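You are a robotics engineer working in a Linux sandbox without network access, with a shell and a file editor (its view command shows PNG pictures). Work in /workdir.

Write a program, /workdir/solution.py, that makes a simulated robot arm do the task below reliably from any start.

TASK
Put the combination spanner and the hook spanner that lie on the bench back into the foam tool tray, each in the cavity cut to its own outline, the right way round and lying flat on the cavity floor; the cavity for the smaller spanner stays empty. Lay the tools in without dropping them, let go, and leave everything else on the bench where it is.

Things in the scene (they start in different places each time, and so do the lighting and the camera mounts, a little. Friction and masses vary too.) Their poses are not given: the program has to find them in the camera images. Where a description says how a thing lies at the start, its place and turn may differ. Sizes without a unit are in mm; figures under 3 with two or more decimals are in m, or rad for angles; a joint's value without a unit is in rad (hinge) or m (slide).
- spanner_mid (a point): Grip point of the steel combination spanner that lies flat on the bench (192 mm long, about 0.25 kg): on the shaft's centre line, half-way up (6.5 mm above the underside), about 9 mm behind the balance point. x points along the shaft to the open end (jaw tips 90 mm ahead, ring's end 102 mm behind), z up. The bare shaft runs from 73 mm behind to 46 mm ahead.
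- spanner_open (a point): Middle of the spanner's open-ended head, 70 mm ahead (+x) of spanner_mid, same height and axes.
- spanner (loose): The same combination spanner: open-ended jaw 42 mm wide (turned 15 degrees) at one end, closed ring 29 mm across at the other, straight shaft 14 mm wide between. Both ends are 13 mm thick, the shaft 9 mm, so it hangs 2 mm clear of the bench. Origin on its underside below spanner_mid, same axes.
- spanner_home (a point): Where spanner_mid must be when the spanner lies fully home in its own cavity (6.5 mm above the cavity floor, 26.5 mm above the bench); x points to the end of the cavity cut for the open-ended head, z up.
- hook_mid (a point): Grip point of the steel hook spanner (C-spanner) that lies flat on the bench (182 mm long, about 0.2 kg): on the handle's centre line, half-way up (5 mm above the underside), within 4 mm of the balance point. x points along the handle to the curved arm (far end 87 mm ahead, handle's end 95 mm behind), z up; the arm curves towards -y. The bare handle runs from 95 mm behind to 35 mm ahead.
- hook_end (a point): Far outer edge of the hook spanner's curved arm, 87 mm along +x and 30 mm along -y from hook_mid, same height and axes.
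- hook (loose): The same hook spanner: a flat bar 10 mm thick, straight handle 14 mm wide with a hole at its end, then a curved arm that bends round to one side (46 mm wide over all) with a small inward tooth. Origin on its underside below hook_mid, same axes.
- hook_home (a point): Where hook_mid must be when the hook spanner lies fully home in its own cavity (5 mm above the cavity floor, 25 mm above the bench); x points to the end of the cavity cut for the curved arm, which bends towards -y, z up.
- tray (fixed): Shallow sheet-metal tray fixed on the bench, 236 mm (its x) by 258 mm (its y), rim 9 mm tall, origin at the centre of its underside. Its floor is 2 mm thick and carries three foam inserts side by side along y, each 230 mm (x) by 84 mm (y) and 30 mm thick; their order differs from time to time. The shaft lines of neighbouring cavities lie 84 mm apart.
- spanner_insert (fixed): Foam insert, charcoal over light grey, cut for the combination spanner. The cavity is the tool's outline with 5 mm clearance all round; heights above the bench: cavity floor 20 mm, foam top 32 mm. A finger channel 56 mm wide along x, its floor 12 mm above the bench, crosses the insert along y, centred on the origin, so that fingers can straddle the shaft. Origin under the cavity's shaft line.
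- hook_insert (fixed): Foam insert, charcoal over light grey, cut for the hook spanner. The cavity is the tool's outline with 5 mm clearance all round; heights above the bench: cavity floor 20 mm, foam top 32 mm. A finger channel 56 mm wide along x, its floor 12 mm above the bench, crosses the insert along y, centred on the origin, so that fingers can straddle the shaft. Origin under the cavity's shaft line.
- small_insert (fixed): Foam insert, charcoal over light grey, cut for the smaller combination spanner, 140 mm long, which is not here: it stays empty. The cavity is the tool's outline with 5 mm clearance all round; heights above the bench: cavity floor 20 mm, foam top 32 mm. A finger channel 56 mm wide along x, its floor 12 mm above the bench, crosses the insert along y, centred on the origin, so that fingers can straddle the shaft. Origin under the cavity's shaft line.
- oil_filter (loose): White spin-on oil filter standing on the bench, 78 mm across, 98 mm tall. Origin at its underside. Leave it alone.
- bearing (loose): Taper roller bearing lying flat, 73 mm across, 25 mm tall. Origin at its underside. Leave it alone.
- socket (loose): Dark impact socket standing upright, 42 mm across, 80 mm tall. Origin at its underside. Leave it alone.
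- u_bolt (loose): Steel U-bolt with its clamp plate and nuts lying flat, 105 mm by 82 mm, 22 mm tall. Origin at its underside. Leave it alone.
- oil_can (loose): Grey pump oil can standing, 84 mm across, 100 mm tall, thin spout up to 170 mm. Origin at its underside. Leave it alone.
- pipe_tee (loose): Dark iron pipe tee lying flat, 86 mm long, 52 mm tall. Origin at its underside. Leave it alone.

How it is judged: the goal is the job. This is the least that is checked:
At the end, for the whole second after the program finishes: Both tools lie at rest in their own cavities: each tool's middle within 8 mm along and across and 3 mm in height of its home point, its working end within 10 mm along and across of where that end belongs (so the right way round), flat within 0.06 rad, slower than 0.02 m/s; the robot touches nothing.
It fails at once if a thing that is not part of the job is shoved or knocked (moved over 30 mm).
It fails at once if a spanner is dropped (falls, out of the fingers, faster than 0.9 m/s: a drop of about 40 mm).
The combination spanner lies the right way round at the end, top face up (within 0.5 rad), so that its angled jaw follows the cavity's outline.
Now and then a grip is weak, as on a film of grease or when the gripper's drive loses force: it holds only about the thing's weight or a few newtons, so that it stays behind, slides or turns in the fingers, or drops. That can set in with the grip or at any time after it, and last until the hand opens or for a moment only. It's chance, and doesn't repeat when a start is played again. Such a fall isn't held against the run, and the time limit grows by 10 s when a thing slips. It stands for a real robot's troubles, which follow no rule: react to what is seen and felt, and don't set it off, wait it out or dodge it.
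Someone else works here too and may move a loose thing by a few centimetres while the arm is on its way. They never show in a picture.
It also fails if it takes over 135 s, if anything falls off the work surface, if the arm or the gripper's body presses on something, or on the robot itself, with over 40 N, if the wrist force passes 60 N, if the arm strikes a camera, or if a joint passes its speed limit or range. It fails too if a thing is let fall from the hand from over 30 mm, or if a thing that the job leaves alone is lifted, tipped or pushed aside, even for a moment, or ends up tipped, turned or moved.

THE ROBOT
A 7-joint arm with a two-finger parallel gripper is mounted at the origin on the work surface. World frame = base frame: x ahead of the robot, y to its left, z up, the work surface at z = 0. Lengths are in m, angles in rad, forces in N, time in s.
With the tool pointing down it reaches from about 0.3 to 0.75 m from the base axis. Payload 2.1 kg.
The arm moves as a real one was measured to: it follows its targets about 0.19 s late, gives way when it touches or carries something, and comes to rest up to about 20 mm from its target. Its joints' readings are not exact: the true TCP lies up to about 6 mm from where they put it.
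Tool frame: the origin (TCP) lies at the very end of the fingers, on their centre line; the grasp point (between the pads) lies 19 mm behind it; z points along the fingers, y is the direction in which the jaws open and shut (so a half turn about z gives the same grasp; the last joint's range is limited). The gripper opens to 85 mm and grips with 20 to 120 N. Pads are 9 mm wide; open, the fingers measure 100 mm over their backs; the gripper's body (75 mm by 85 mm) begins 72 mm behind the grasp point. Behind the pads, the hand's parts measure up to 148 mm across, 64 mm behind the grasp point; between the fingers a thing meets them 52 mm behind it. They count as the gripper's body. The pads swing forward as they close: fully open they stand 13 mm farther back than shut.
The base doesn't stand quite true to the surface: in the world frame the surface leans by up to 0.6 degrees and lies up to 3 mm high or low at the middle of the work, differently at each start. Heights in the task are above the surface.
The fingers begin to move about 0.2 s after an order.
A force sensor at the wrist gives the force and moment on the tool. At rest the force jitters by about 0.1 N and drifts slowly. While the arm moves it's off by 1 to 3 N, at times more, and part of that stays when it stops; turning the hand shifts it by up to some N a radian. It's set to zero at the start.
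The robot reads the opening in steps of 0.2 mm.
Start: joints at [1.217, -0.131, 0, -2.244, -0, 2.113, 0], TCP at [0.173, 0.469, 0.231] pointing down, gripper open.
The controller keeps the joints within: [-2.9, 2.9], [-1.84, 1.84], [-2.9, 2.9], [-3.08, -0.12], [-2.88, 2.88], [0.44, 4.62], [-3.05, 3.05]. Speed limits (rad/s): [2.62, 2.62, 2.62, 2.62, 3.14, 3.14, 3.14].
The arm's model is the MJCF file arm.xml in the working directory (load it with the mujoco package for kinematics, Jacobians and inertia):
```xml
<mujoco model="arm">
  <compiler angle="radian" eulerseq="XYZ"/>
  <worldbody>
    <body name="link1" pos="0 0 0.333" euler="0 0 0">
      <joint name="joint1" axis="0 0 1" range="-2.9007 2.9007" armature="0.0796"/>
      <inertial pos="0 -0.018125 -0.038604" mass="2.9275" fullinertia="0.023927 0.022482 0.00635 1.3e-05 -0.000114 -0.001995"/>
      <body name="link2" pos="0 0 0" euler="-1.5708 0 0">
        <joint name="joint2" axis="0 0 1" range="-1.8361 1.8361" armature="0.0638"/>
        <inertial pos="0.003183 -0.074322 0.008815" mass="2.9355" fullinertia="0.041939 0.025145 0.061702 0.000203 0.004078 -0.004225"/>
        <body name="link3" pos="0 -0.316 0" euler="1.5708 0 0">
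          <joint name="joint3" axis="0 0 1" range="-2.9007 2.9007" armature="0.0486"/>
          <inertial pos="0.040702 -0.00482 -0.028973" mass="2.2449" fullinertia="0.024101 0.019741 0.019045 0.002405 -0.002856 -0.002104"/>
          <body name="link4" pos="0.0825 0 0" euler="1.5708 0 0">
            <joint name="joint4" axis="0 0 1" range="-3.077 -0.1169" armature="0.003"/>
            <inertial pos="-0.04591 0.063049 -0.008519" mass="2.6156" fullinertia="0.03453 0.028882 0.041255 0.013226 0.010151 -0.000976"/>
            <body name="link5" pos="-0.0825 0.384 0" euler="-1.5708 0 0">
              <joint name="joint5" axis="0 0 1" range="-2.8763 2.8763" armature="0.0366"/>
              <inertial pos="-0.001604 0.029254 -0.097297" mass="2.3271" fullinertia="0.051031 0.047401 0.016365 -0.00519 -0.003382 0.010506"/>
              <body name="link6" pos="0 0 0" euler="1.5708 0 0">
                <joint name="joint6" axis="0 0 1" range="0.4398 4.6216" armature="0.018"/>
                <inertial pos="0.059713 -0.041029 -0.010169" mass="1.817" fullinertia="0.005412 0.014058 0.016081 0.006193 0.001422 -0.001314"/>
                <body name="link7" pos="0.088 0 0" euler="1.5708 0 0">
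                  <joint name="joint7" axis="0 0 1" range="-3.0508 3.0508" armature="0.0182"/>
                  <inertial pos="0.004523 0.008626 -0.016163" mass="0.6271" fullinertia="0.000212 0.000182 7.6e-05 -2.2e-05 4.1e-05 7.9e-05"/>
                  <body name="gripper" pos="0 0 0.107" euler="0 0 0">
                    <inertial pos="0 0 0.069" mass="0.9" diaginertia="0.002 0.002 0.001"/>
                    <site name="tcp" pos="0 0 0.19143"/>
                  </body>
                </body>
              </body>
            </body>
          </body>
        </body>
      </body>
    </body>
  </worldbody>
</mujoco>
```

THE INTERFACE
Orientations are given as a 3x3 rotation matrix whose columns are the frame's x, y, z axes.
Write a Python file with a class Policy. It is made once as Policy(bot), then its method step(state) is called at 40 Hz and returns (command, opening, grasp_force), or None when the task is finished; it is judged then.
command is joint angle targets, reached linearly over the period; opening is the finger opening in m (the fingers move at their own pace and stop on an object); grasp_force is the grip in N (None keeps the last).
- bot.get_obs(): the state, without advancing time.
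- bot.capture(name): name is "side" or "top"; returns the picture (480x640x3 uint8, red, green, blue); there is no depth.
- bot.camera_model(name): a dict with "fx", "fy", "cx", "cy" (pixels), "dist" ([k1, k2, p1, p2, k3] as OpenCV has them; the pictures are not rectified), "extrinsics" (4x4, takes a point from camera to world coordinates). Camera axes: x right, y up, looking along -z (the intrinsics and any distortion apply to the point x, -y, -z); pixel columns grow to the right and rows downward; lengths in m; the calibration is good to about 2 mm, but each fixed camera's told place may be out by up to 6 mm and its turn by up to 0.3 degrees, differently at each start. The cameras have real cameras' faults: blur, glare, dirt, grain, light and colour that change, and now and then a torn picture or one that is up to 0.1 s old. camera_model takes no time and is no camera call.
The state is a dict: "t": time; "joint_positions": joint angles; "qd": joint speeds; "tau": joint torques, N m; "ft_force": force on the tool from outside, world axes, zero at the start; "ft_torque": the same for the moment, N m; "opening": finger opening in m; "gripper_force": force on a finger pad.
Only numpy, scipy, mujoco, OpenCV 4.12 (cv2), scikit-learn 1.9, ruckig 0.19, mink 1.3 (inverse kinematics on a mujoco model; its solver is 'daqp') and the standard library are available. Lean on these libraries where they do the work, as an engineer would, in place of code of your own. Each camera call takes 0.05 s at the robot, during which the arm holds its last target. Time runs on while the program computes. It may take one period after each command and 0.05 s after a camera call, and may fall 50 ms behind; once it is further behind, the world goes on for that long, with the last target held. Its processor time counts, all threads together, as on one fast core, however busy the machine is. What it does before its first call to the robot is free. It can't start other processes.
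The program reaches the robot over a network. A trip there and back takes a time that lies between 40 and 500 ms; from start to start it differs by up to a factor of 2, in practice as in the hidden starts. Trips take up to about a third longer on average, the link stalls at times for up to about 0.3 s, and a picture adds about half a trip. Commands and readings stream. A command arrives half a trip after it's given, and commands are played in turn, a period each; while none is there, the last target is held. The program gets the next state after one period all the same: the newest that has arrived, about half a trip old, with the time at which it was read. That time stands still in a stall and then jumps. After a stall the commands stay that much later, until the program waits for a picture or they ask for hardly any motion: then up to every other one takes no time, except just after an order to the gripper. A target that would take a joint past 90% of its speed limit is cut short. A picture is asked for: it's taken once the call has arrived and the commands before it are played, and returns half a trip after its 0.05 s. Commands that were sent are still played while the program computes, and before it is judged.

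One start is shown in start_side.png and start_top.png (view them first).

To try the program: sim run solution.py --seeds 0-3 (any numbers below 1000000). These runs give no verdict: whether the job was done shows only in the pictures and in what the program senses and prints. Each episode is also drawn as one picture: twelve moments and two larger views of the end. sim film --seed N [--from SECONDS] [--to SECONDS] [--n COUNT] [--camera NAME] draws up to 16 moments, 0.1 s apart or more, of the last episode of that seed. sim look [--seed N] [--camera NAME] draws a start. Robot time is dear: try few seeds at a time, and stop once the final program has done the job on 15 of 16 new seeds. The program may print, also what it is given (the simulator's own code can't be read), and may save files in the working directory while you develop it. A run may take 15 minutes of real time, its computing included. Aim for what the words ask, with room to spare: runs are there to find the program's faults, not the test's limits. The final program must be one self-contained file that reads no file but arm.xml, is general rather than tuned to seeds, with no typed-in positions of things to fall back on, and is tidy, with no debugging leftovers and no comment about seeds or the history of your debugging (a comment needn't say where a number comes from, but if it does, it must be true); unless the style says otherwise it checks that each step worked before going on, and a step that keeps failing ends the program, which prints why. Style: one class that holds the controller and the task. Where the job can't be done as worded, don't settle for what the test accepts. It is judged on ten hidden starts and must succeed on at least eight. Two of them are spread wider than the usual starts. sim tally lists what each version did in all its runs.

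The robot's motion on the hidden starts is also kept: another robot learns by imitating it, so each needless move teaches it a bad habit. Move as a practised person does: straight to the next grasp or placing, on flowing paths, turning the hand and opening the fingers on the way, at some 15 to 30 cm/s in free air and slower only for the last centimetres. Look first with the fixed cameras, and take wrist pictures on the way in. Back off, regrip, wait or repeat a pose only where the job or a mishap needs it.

View /workdir/start_side.png

View /workdir/start_top.png

```bash
cd /workdir; ls -la; sim --help; sim run --help; sim look --help; sim film --help; nproc; python -V
```

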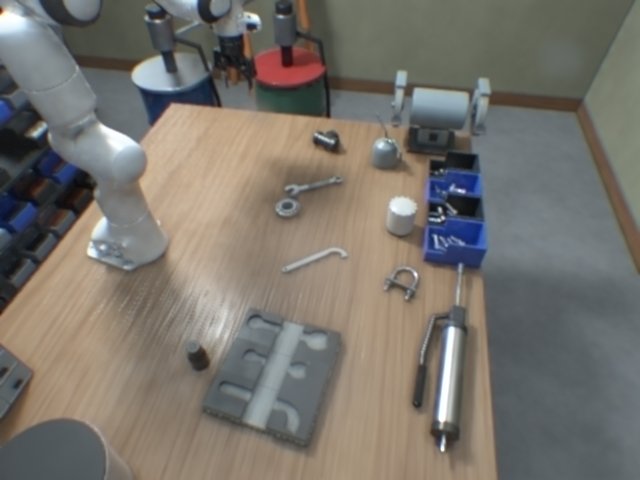

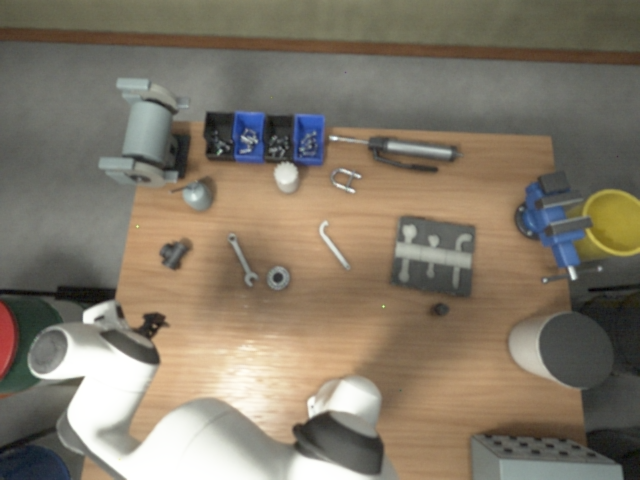

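```text
total 680
drwxr-xr-x  3 agent agent   4096 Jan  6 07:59 .
drwxr-xr-x 23 root  root    4096 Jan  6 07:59 ..
-rw-r--r--  1 agent agent   2522 Jan  1  1970 arm.xml
drwxr-xr-x  2 agent agent   4096 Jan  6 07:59 pics
-rw-r--r--  1 agent agent 323915 Jan  1  1970 start_side.png
-rw-r--r--  1 agent agent 349146 Jan  1  1970 start_top.png
usage: sim [-h] {run,look,film,tally} ...

positional arguments:
  {run,look,film,tally}

options:
  -h, --help            show this help message and exit
usage: sim run [-h] [--seeds SEEDS] [--film] program

positional arguments:
  program

options:
  -h, --help     show this help message and exit
  --seeds SEEDS
  --film
usage: sim look [-h] [--seed SEED] [--camera CAMERA]

options:
  -h, --help       show this help message and exit
  --seed SEED
  --camera CAMERA
usage: sim film [-h] [--seed SEED] [--from START] [--to STOP] [--n N]
                [--camera CAMERA]

options:
  -h, --help       show this help message and exit
  --seed SEED
  --from START
  --to STOP
  --n N
  --camera CAMERA
4
Python 3.13.15
```

```bash
cd /workdir; ls pics; sim look --seed 1; sim look --seed 2 --camera top; ls -la pics; sim tally
mkdir -p data dev
cat > dev/grab.py <<'E'
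import numpy as np, pickle, time, os
class Policy:
    def __init__(s,bot):
        s.bot=bot
        o=bot.get_obs(); print(o)
        d={'obs':o,'cam':{n:bot.camera_model(n) for n in('top','side')},'img':{'top':[],'side':[]},'t':[]}
        for i in range(4):
            for n in('top','side'):
                d['img'][n].append(bot.capture(n)); d['t'].append(bot.get_obs()['t'])
        print(d['cam'],d['t'],os.getcwd())
        pickle.dump(d,open('/workdir/data/g_%d.pkl'%int(time.time()*1000),'wb'))
    def step(s,st): return None
E
time sim run dev/grab.py --seeds 0-1; ls data pics
```

```text
picture: /workdir/pics/look_1.png
picture: /workdir/pics/look_2.png
total 736
drwxr-xr-x 2 agent agent   4096 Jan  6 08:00 .
drwxr-xr-x 3 agent agent   4096 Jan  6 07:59 ..
-rw-r--r-- 1 agent agent 324792 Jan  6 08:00 look_1.png
-rw-r--r-- 1 agent agent 413701 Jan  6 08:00 look_2.png
no runs yet
seed 0: ran (6.64 s)
  peaks (forces smoothed over 0.04 s; joint_speed as a share of its limit): {'wrist_N': 0.03, 'joint_speed': 0.0}
  printed:
    {'t': 0.0, 'joint_positions': array([ 1.21699888e+00, -1.26509888e-01,  2.25782586e-06, -2.24358936e+00,
            9.80266371e-08,  2.11270830e+00,  2.21924660e-06]), 'qd': array([-0.00305454, -0.00106511, -0.00253534, -0.00031053,  0.00132142,
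            0.00481894,  0.00066742]), 'tau': array([-6.87579294e-02, -2.71903640e+01, -1.81722479e-01,  2.34842211e+01,
            6.78213692e-01,  2.49729026e+00, -6.27058370e-03]), 'ft_force': array([0., 0., 0.]), 'ft_torque': array([-0.00351403, -0.00227301, -0.00528566]), 'gripper_force': 0.0, 'opening': 0.085424}
    {'top': {'fx': 348.29333333333335, 'fy': 348.29333333333335, 'cx': 329.14000000000004, 'cy': 239.02666666666667, 'dist': array([0., 0., 0., 0., 0.]), 'extrinsics': array([[-0.02446453,  0.97505363, -0.2206171 ,  0.24636906],
           [-0.99967008, -0.02558789, -0.00223516,  0.03400701],
           [-0.00782453,  0.22048963,  0.97535793,  1.16583332],
           [ 0.        ,  0.        ,  0.        ,  1.        ]])}, 'side': {'fx': 426.4266666666666, 'fy': 426.4266666666666, 'cx': 319.5, 'cy': 239.5, 'dist': array([-0.05,  0.06,  0.  ,  0.  ,  0.  ]), 'extrinsics': array([[ 0.97752345, -0.15925696,  0.13814895,  0.65571237],
           [ 0.21071413,  0.71660609, -0.66488741, -0.71583268],
           [ 0.00688957,  0.67905296,  0.73405695,  0.88478401],
           [ 0.        ,  0.        ,  0.        ,  1.        ]])}} [0.4667, 1.125, 1.8, 2.4667, 3.1417, 3.8, 4.475, 5.1417] /workdir
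seed 1: ran (7.0 s)
  peaks (forces smoothed over 0.04 s; joint_speed as a share of its limit): {'wrist_N': 0.04, 'joint_speed': 0.0}
  printed:
    {'t': 0.0, 'joint_positions': array([ 1.21700016e+00, -1.26484012e-01,  2.69233603e-07, -2.24358596e+00,
            2.39179847e-07,  2.11271793e+00, -4.94100588e-07]), 'qd': array([-0.0025667 ,  0.0001023 ,  0.00318441,  0.00248843,  0.00185574,
            0.00207378,  0.00132046]), 'tau': array([-2.17940193e-01, -2.69510447e+01, -3.45570778e-01,  2.35696119e+01,
            6.90746333e-01,  2.52085599e+00, -6.78100228e-03]), 'ft_force': array([0., 0., 0.]), 'ft_torque': array([ 0.00521595, -0.01193385,  0.00353075]), 'gripper_force': 0.0, 'opening': 0.085424}
    {'top': {'fx': 348.29333333333335, 'fy': 348.29333333333335, 'cx': 329.14000000000004, 'cy': 239.02666666666667, 'dist': array([0., 0., 0., 0., 0.]), 'extrinsics': array([[-3.89664155e-02,  9.74653989e-01, -2.20298026e-01,
             2.38480067e-01],
           [-9.99200289e-01, -3.99844578e-02, -1.62314684e-04,
             5.17184157e-02],
           [-8.96669779e-03,  2.20115527e-01,  9.75432598e-01,
             1.18624089e+00],
           [ 0.00000000e+00,  0.00000000e+00,  0.00000000e+00,
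             1.00000000e+00]])}, 'side': {'fx': 426.4266666666666, 'fy': 426.4266666666666, 'cx': 319.5, 'cy': 239.5, 'dist': array([-0.05,  0.06,  0.  ,  0.  ,  0.  ]), 'extrinsics': array([[ 0.98239803, -0.11936168,  0.14369029,  0.66258314],
           [ 0.18471464,  0.73533704, -0.6520429 , -0.69607356],
           [-0.02783186,  0.66710736,  0.74444151,  0.89968335],
           [ 0.        ,  0.        ,  0.        ,  1.        ]])}} [0.5, 1.2083, 1.925, 2.6333, 3.35, 4.0583, 4.775, 5.4833] /workdir
2 run
data:
g_1799222422782.pkl
g_1799222423316.pkl

pics:
look_1.png
look_2.png

real	0m13.043s
user	0m0.030s
sys	0m0.008s
```

```bash
cd /workdir; sed -i 's/; print(o)//; s/print(d\[.cam.\],/print(/; s/range(4)/range(3)/' dev/grab.py; sim run dev/grab.py --seeds 2-9 | grep -v peaks
cat > dev/common.py <<'E'
import numpy as np, cv2, pickle, glob
def load(): return [pickle.load(open(f,'rb')) for f in sorted(glob.glob('/workdir/data/g_*.pkl'))]
def proj(c,P):
    T=np.asarray(c['extrinsics']); p=(np.asarray(P)-T[:3,3])@T[:3,:3]
    x=p[...,0]/-p[...,2]; y=p[...,1]/p[...,2]
    r2=x*x+y*y; k=c['dist']; f=1+k[0]*r2+k[1]*r2*r2+k[4]*r2**3
    return np.stack([c['fx']*x*f+c['cx'],c['fy']*y*f+c['cy']],-1)
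def ortho(img,c,cx,cy,z,w,h,res,yaw=0):
    u=(np.arange(int(w/res))+.5)*res-w/2; v=h/2-(np.arange(int(h/res))+.5)*res
    U,V=np.meshgrid(u,v); C,S=np.cos(yaw),np.sin(yaw)
    P=np.stack([cx+C*U-S*V,cy+S*U+C*V,np.full_like(U,z)],-1)
    m=proj(c,P).astype(np.float32)
    return cv2.remap(img,m[...,0],m[...,1],cv2.INTER_CUBIC)
def save(n,im): cv2.imwrite('/workdir/pics/'+n+'.png',np.clip(im,0,255).astype(np.uint8)[...,::-1] if im.ndim==3 else np.clip(im,0,255).astype(np.uint8))
E
cd dev; python -c "
from common import *
D=load()
for n in('top','side'):
  ims=[ortho(d['img'][n][0],d['cam'][n],.5,0,0.01,1.1,.6,.002,-np.pi/2) for d in D]
  save('o_'+n,np.vstack([np.hstack(ims[i:i+2]) for i in range(0,10,2)]))
"
```

View /workdir/pics/o_top.png

View /workdir/pics/o_side.png

```text
seed 2: ran (4.32 s)
  printed:
    [0.35, 0.8583, 1.3583, 1.8583, 2.3667, 2.8667] /workdir
seed 3: ran (5.06 s)
  printed:
    [0.4333, 1.0583, 1.6833, 2.3167, 2.9417, 3.5667] /workdir
seed 4: ran (5.39 s)
  printed:
    [0.475, 1.1583, 1.8417, 2.5167, 3.2, 3.8833] /workdir
seed 5: ran (6.11 s)
  printed:
    [0.55, 1.35, 2.15, 2.95, 3.75, 4.5583] /workdir
seed 6: ran (4.67 s)
  printed:
    [0.3917, 0.9583, 1.5167, 2.075, 2.6417, 3.2] /workdir
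seed 7: ran (5.67 s)
  printed:
    [0.5083, 1.2333, 1.9667, 2.6917, 3.425, 4.15] /workdir
seed 8: ran (4.11 s)
  printed:
    [0.3333, 0.8, 1.2667, 1.7333, 2.2, 2.675] /workdir
seed 9: ran (4.33 s)
  printed:
    [0.3583, 0.8583, 1.3667, 1.8667, 2.375, 2.8833] /workdir
8 run
```

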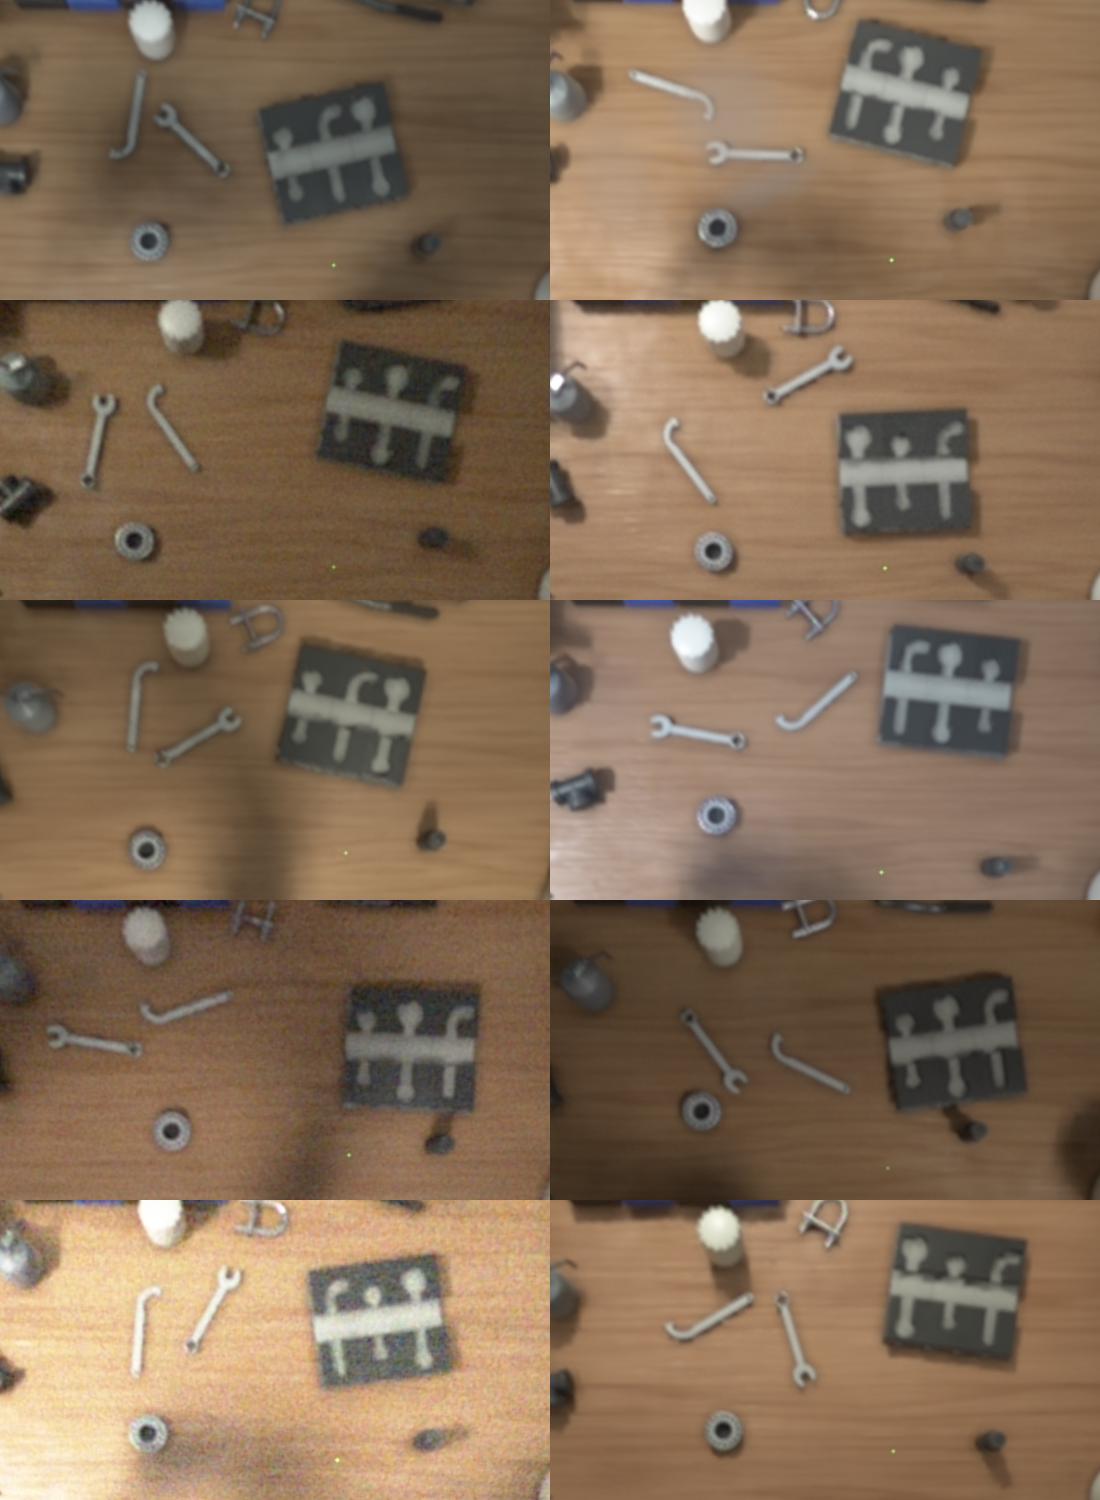

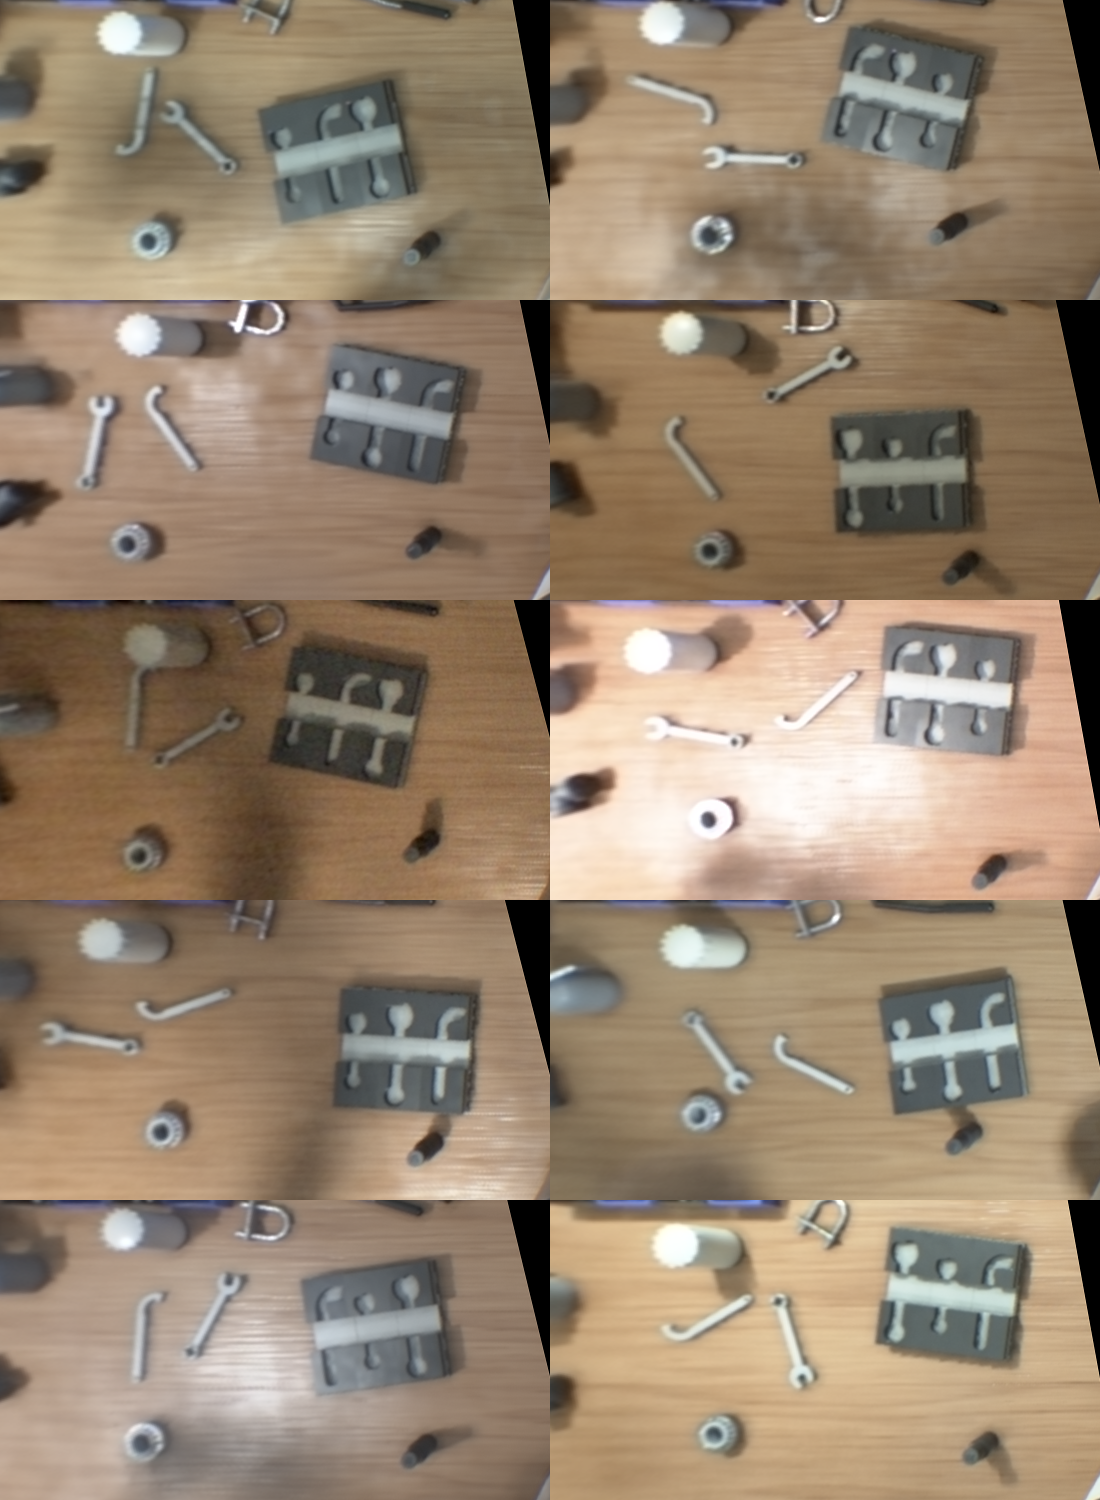

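```bash
cd /workdir; cat > dev/ident.py <<'E'
import numpy as np, pickle, time, mujoco
from scipy.spatial.transform import Rotation as Rot
class Policy:
    def __init__(s,bot):
        s.bot=bot; s.m=mujoco.MjModel.from_xml_path('arm.xml'); s.d=mujoco.MjData(s.m)
        s.st=bot.get_obs(); s.q=np.array(s.st['joint_positions']); s.log=[]; s.pics=[]; s.g=s.run(); s.op=.085
        s.cam={n:bot.camera_model(n) for n in('top','side')}
    def fk(s,q):
        s.d.qpos[:]=q; mujoco.mj_kinematics(s.m,s.d); mujoco.mj_comPos(s.m,s.d)
        return s.d.site_xpos[0].copy(), s.d.site_xmat[0].reshape(3,3).copy()
    def ik(s,x,q):
        c,n=np.cos(x[3]),np.sin(x[3]); Rd=np.array([[c,n,0],[n,-c,0],[0,0,-1.]]); q=q.copy()
        for i in range(4):
            p,R=s.fk(q); J=np.zeros((6,7)); mujoco.mj_jacSite(s.m,s.d,J[:3],J[3:],0)
            e=np.r_[x[:3]-p,Rot.from_matrix(Rd@R.T).as_rotvec()]
            q+=np.linalg.solve(np.vstack([J,np.eye(7)[2]]),np.r_[e,-q[2]])
        return q
    def mv(s,x,T,hold=1.2):
        x=np.array(x,float); x0=s.x; n=int(T*40)
        for i in range(1,n+1):
            u=i/n; s.x=x0+(x-x0)*(10*u**3-15*u**4+6*u**5); s.q=s.ik(s.x,s.q); yield
        for i in range(int(hold*40)): yield
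    def pic(s):
        s.pics.append((s.st,{n:s.bot.capture(n) for n in('top','side')}))
    def run(s):
        p,R=s.fk(s.q); s.x=np.r_[p,np.arctan2(R[1,0],R[0,0])]; print(s.x)
        s.op=.05
        yield from s.mv([.5,.2,.2,.5],2); yield from s.mv([.5,.2,.08,.5],1); s.pic()
        for d in ([.005,0,0,0],[.005,0,0,0],[-.01,0,0,0],[0,.005,0,0],[0,.005,0,0],[0,-.01,0,0],[0,0,-.01,0],[0,0,.01,0],[0,0,0,.05],[0,0,0,-.05]):
            yield from s.mv(s.x+d,.3,1.)
        for d in ([.03,0,0,0],[-.03,0,0,0],[0,.03,0,0],[0,-.03,0,0],[0,0,.03,0],[0,0,-.03,0]):
            yield from s.mv(s.x+d,1.5,.6)
        s.op=.014
        yield from s.mv([.55,-.2,.12,0],2); yield from s.mv([.55,-.2,.06,0],1); s.pic()
        yield from s.mv([.65,0.05,.12,1.5],2);s.op=.05
        yield from s.mv([.4,0.05,.12,-1.5],2.5); s.pic()
    def step(s,st):
        s.st=st
        try: next(s.g)
        except StopIteration:
            pickle.dump((s.log,s.pics,s.cam),open('data/id_%d.pkl'%int(time.time()*1000),'wb')); return None
        s.log.append((st,s.q.copy(),s.x.copy(),s.op))
        return s.q,s.op,40
E
sim run dev/ident.py --seeds 2-2;  sim run dev/ident.py --seeds 5-5; python -c "import matplotlib; print(matplotlib.__version__)"; ls pics
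cd dev; python -c "
from common import *
D=load()
d=D[3];d2=D[9]
o=[]
for d in (D[3],D[9],D[5]):
  r=[]
  for n in('top','side'):
    im=np.mean(d['img'][n],0).astype(np.float32)
    r.append(ortho(im,d['cam'][n],.55,0,0.02,.8,.4,.001,-np.pi/2))
  o.append(np.hstack(r))
save('z',np.vstack(o))
"
```

View /workdir/pics/z.png

```text
seed 2: ran (47.62 s)
  peaks (forces smoothed over 0.04 s; joint_speed as a share of its limit): {'wrist_N': 1.29, 'joint_speed': 0.65}; upsets: ['spanner was moved 19 mm at 32.8 s']
  printed:
    [0.17310029 0.46869558 0.22907341 1.21700473]
seed 2 drawn, picture: /workdir/pics/film_11_2.png
1 run
seed 5: ran (49.41 s)
  peaks (forces smoothed over 0.04 s; joint_speed as a share of its limit): {'wrist_N': 1.3, 'joint_speed': 0.65}
  printed:
    [0.17310024 0.46869331 0.22907361 1.21700448]
seed 5 drawn, picture: /workdir/pics/film_12_5.png
1 run
film_11_2.png
film_12_5.png
look_1.png
look_2.png
o_side.png
o_top.png
Traceback (most recent call last):
  File "<string>", line 1, in <module>
    import matplotlib; print(matplotlib.__version__)
    ^^^^^^^^^^^^^^^^^
ModuleNotFoundError: No module named 'matplotlib'
```

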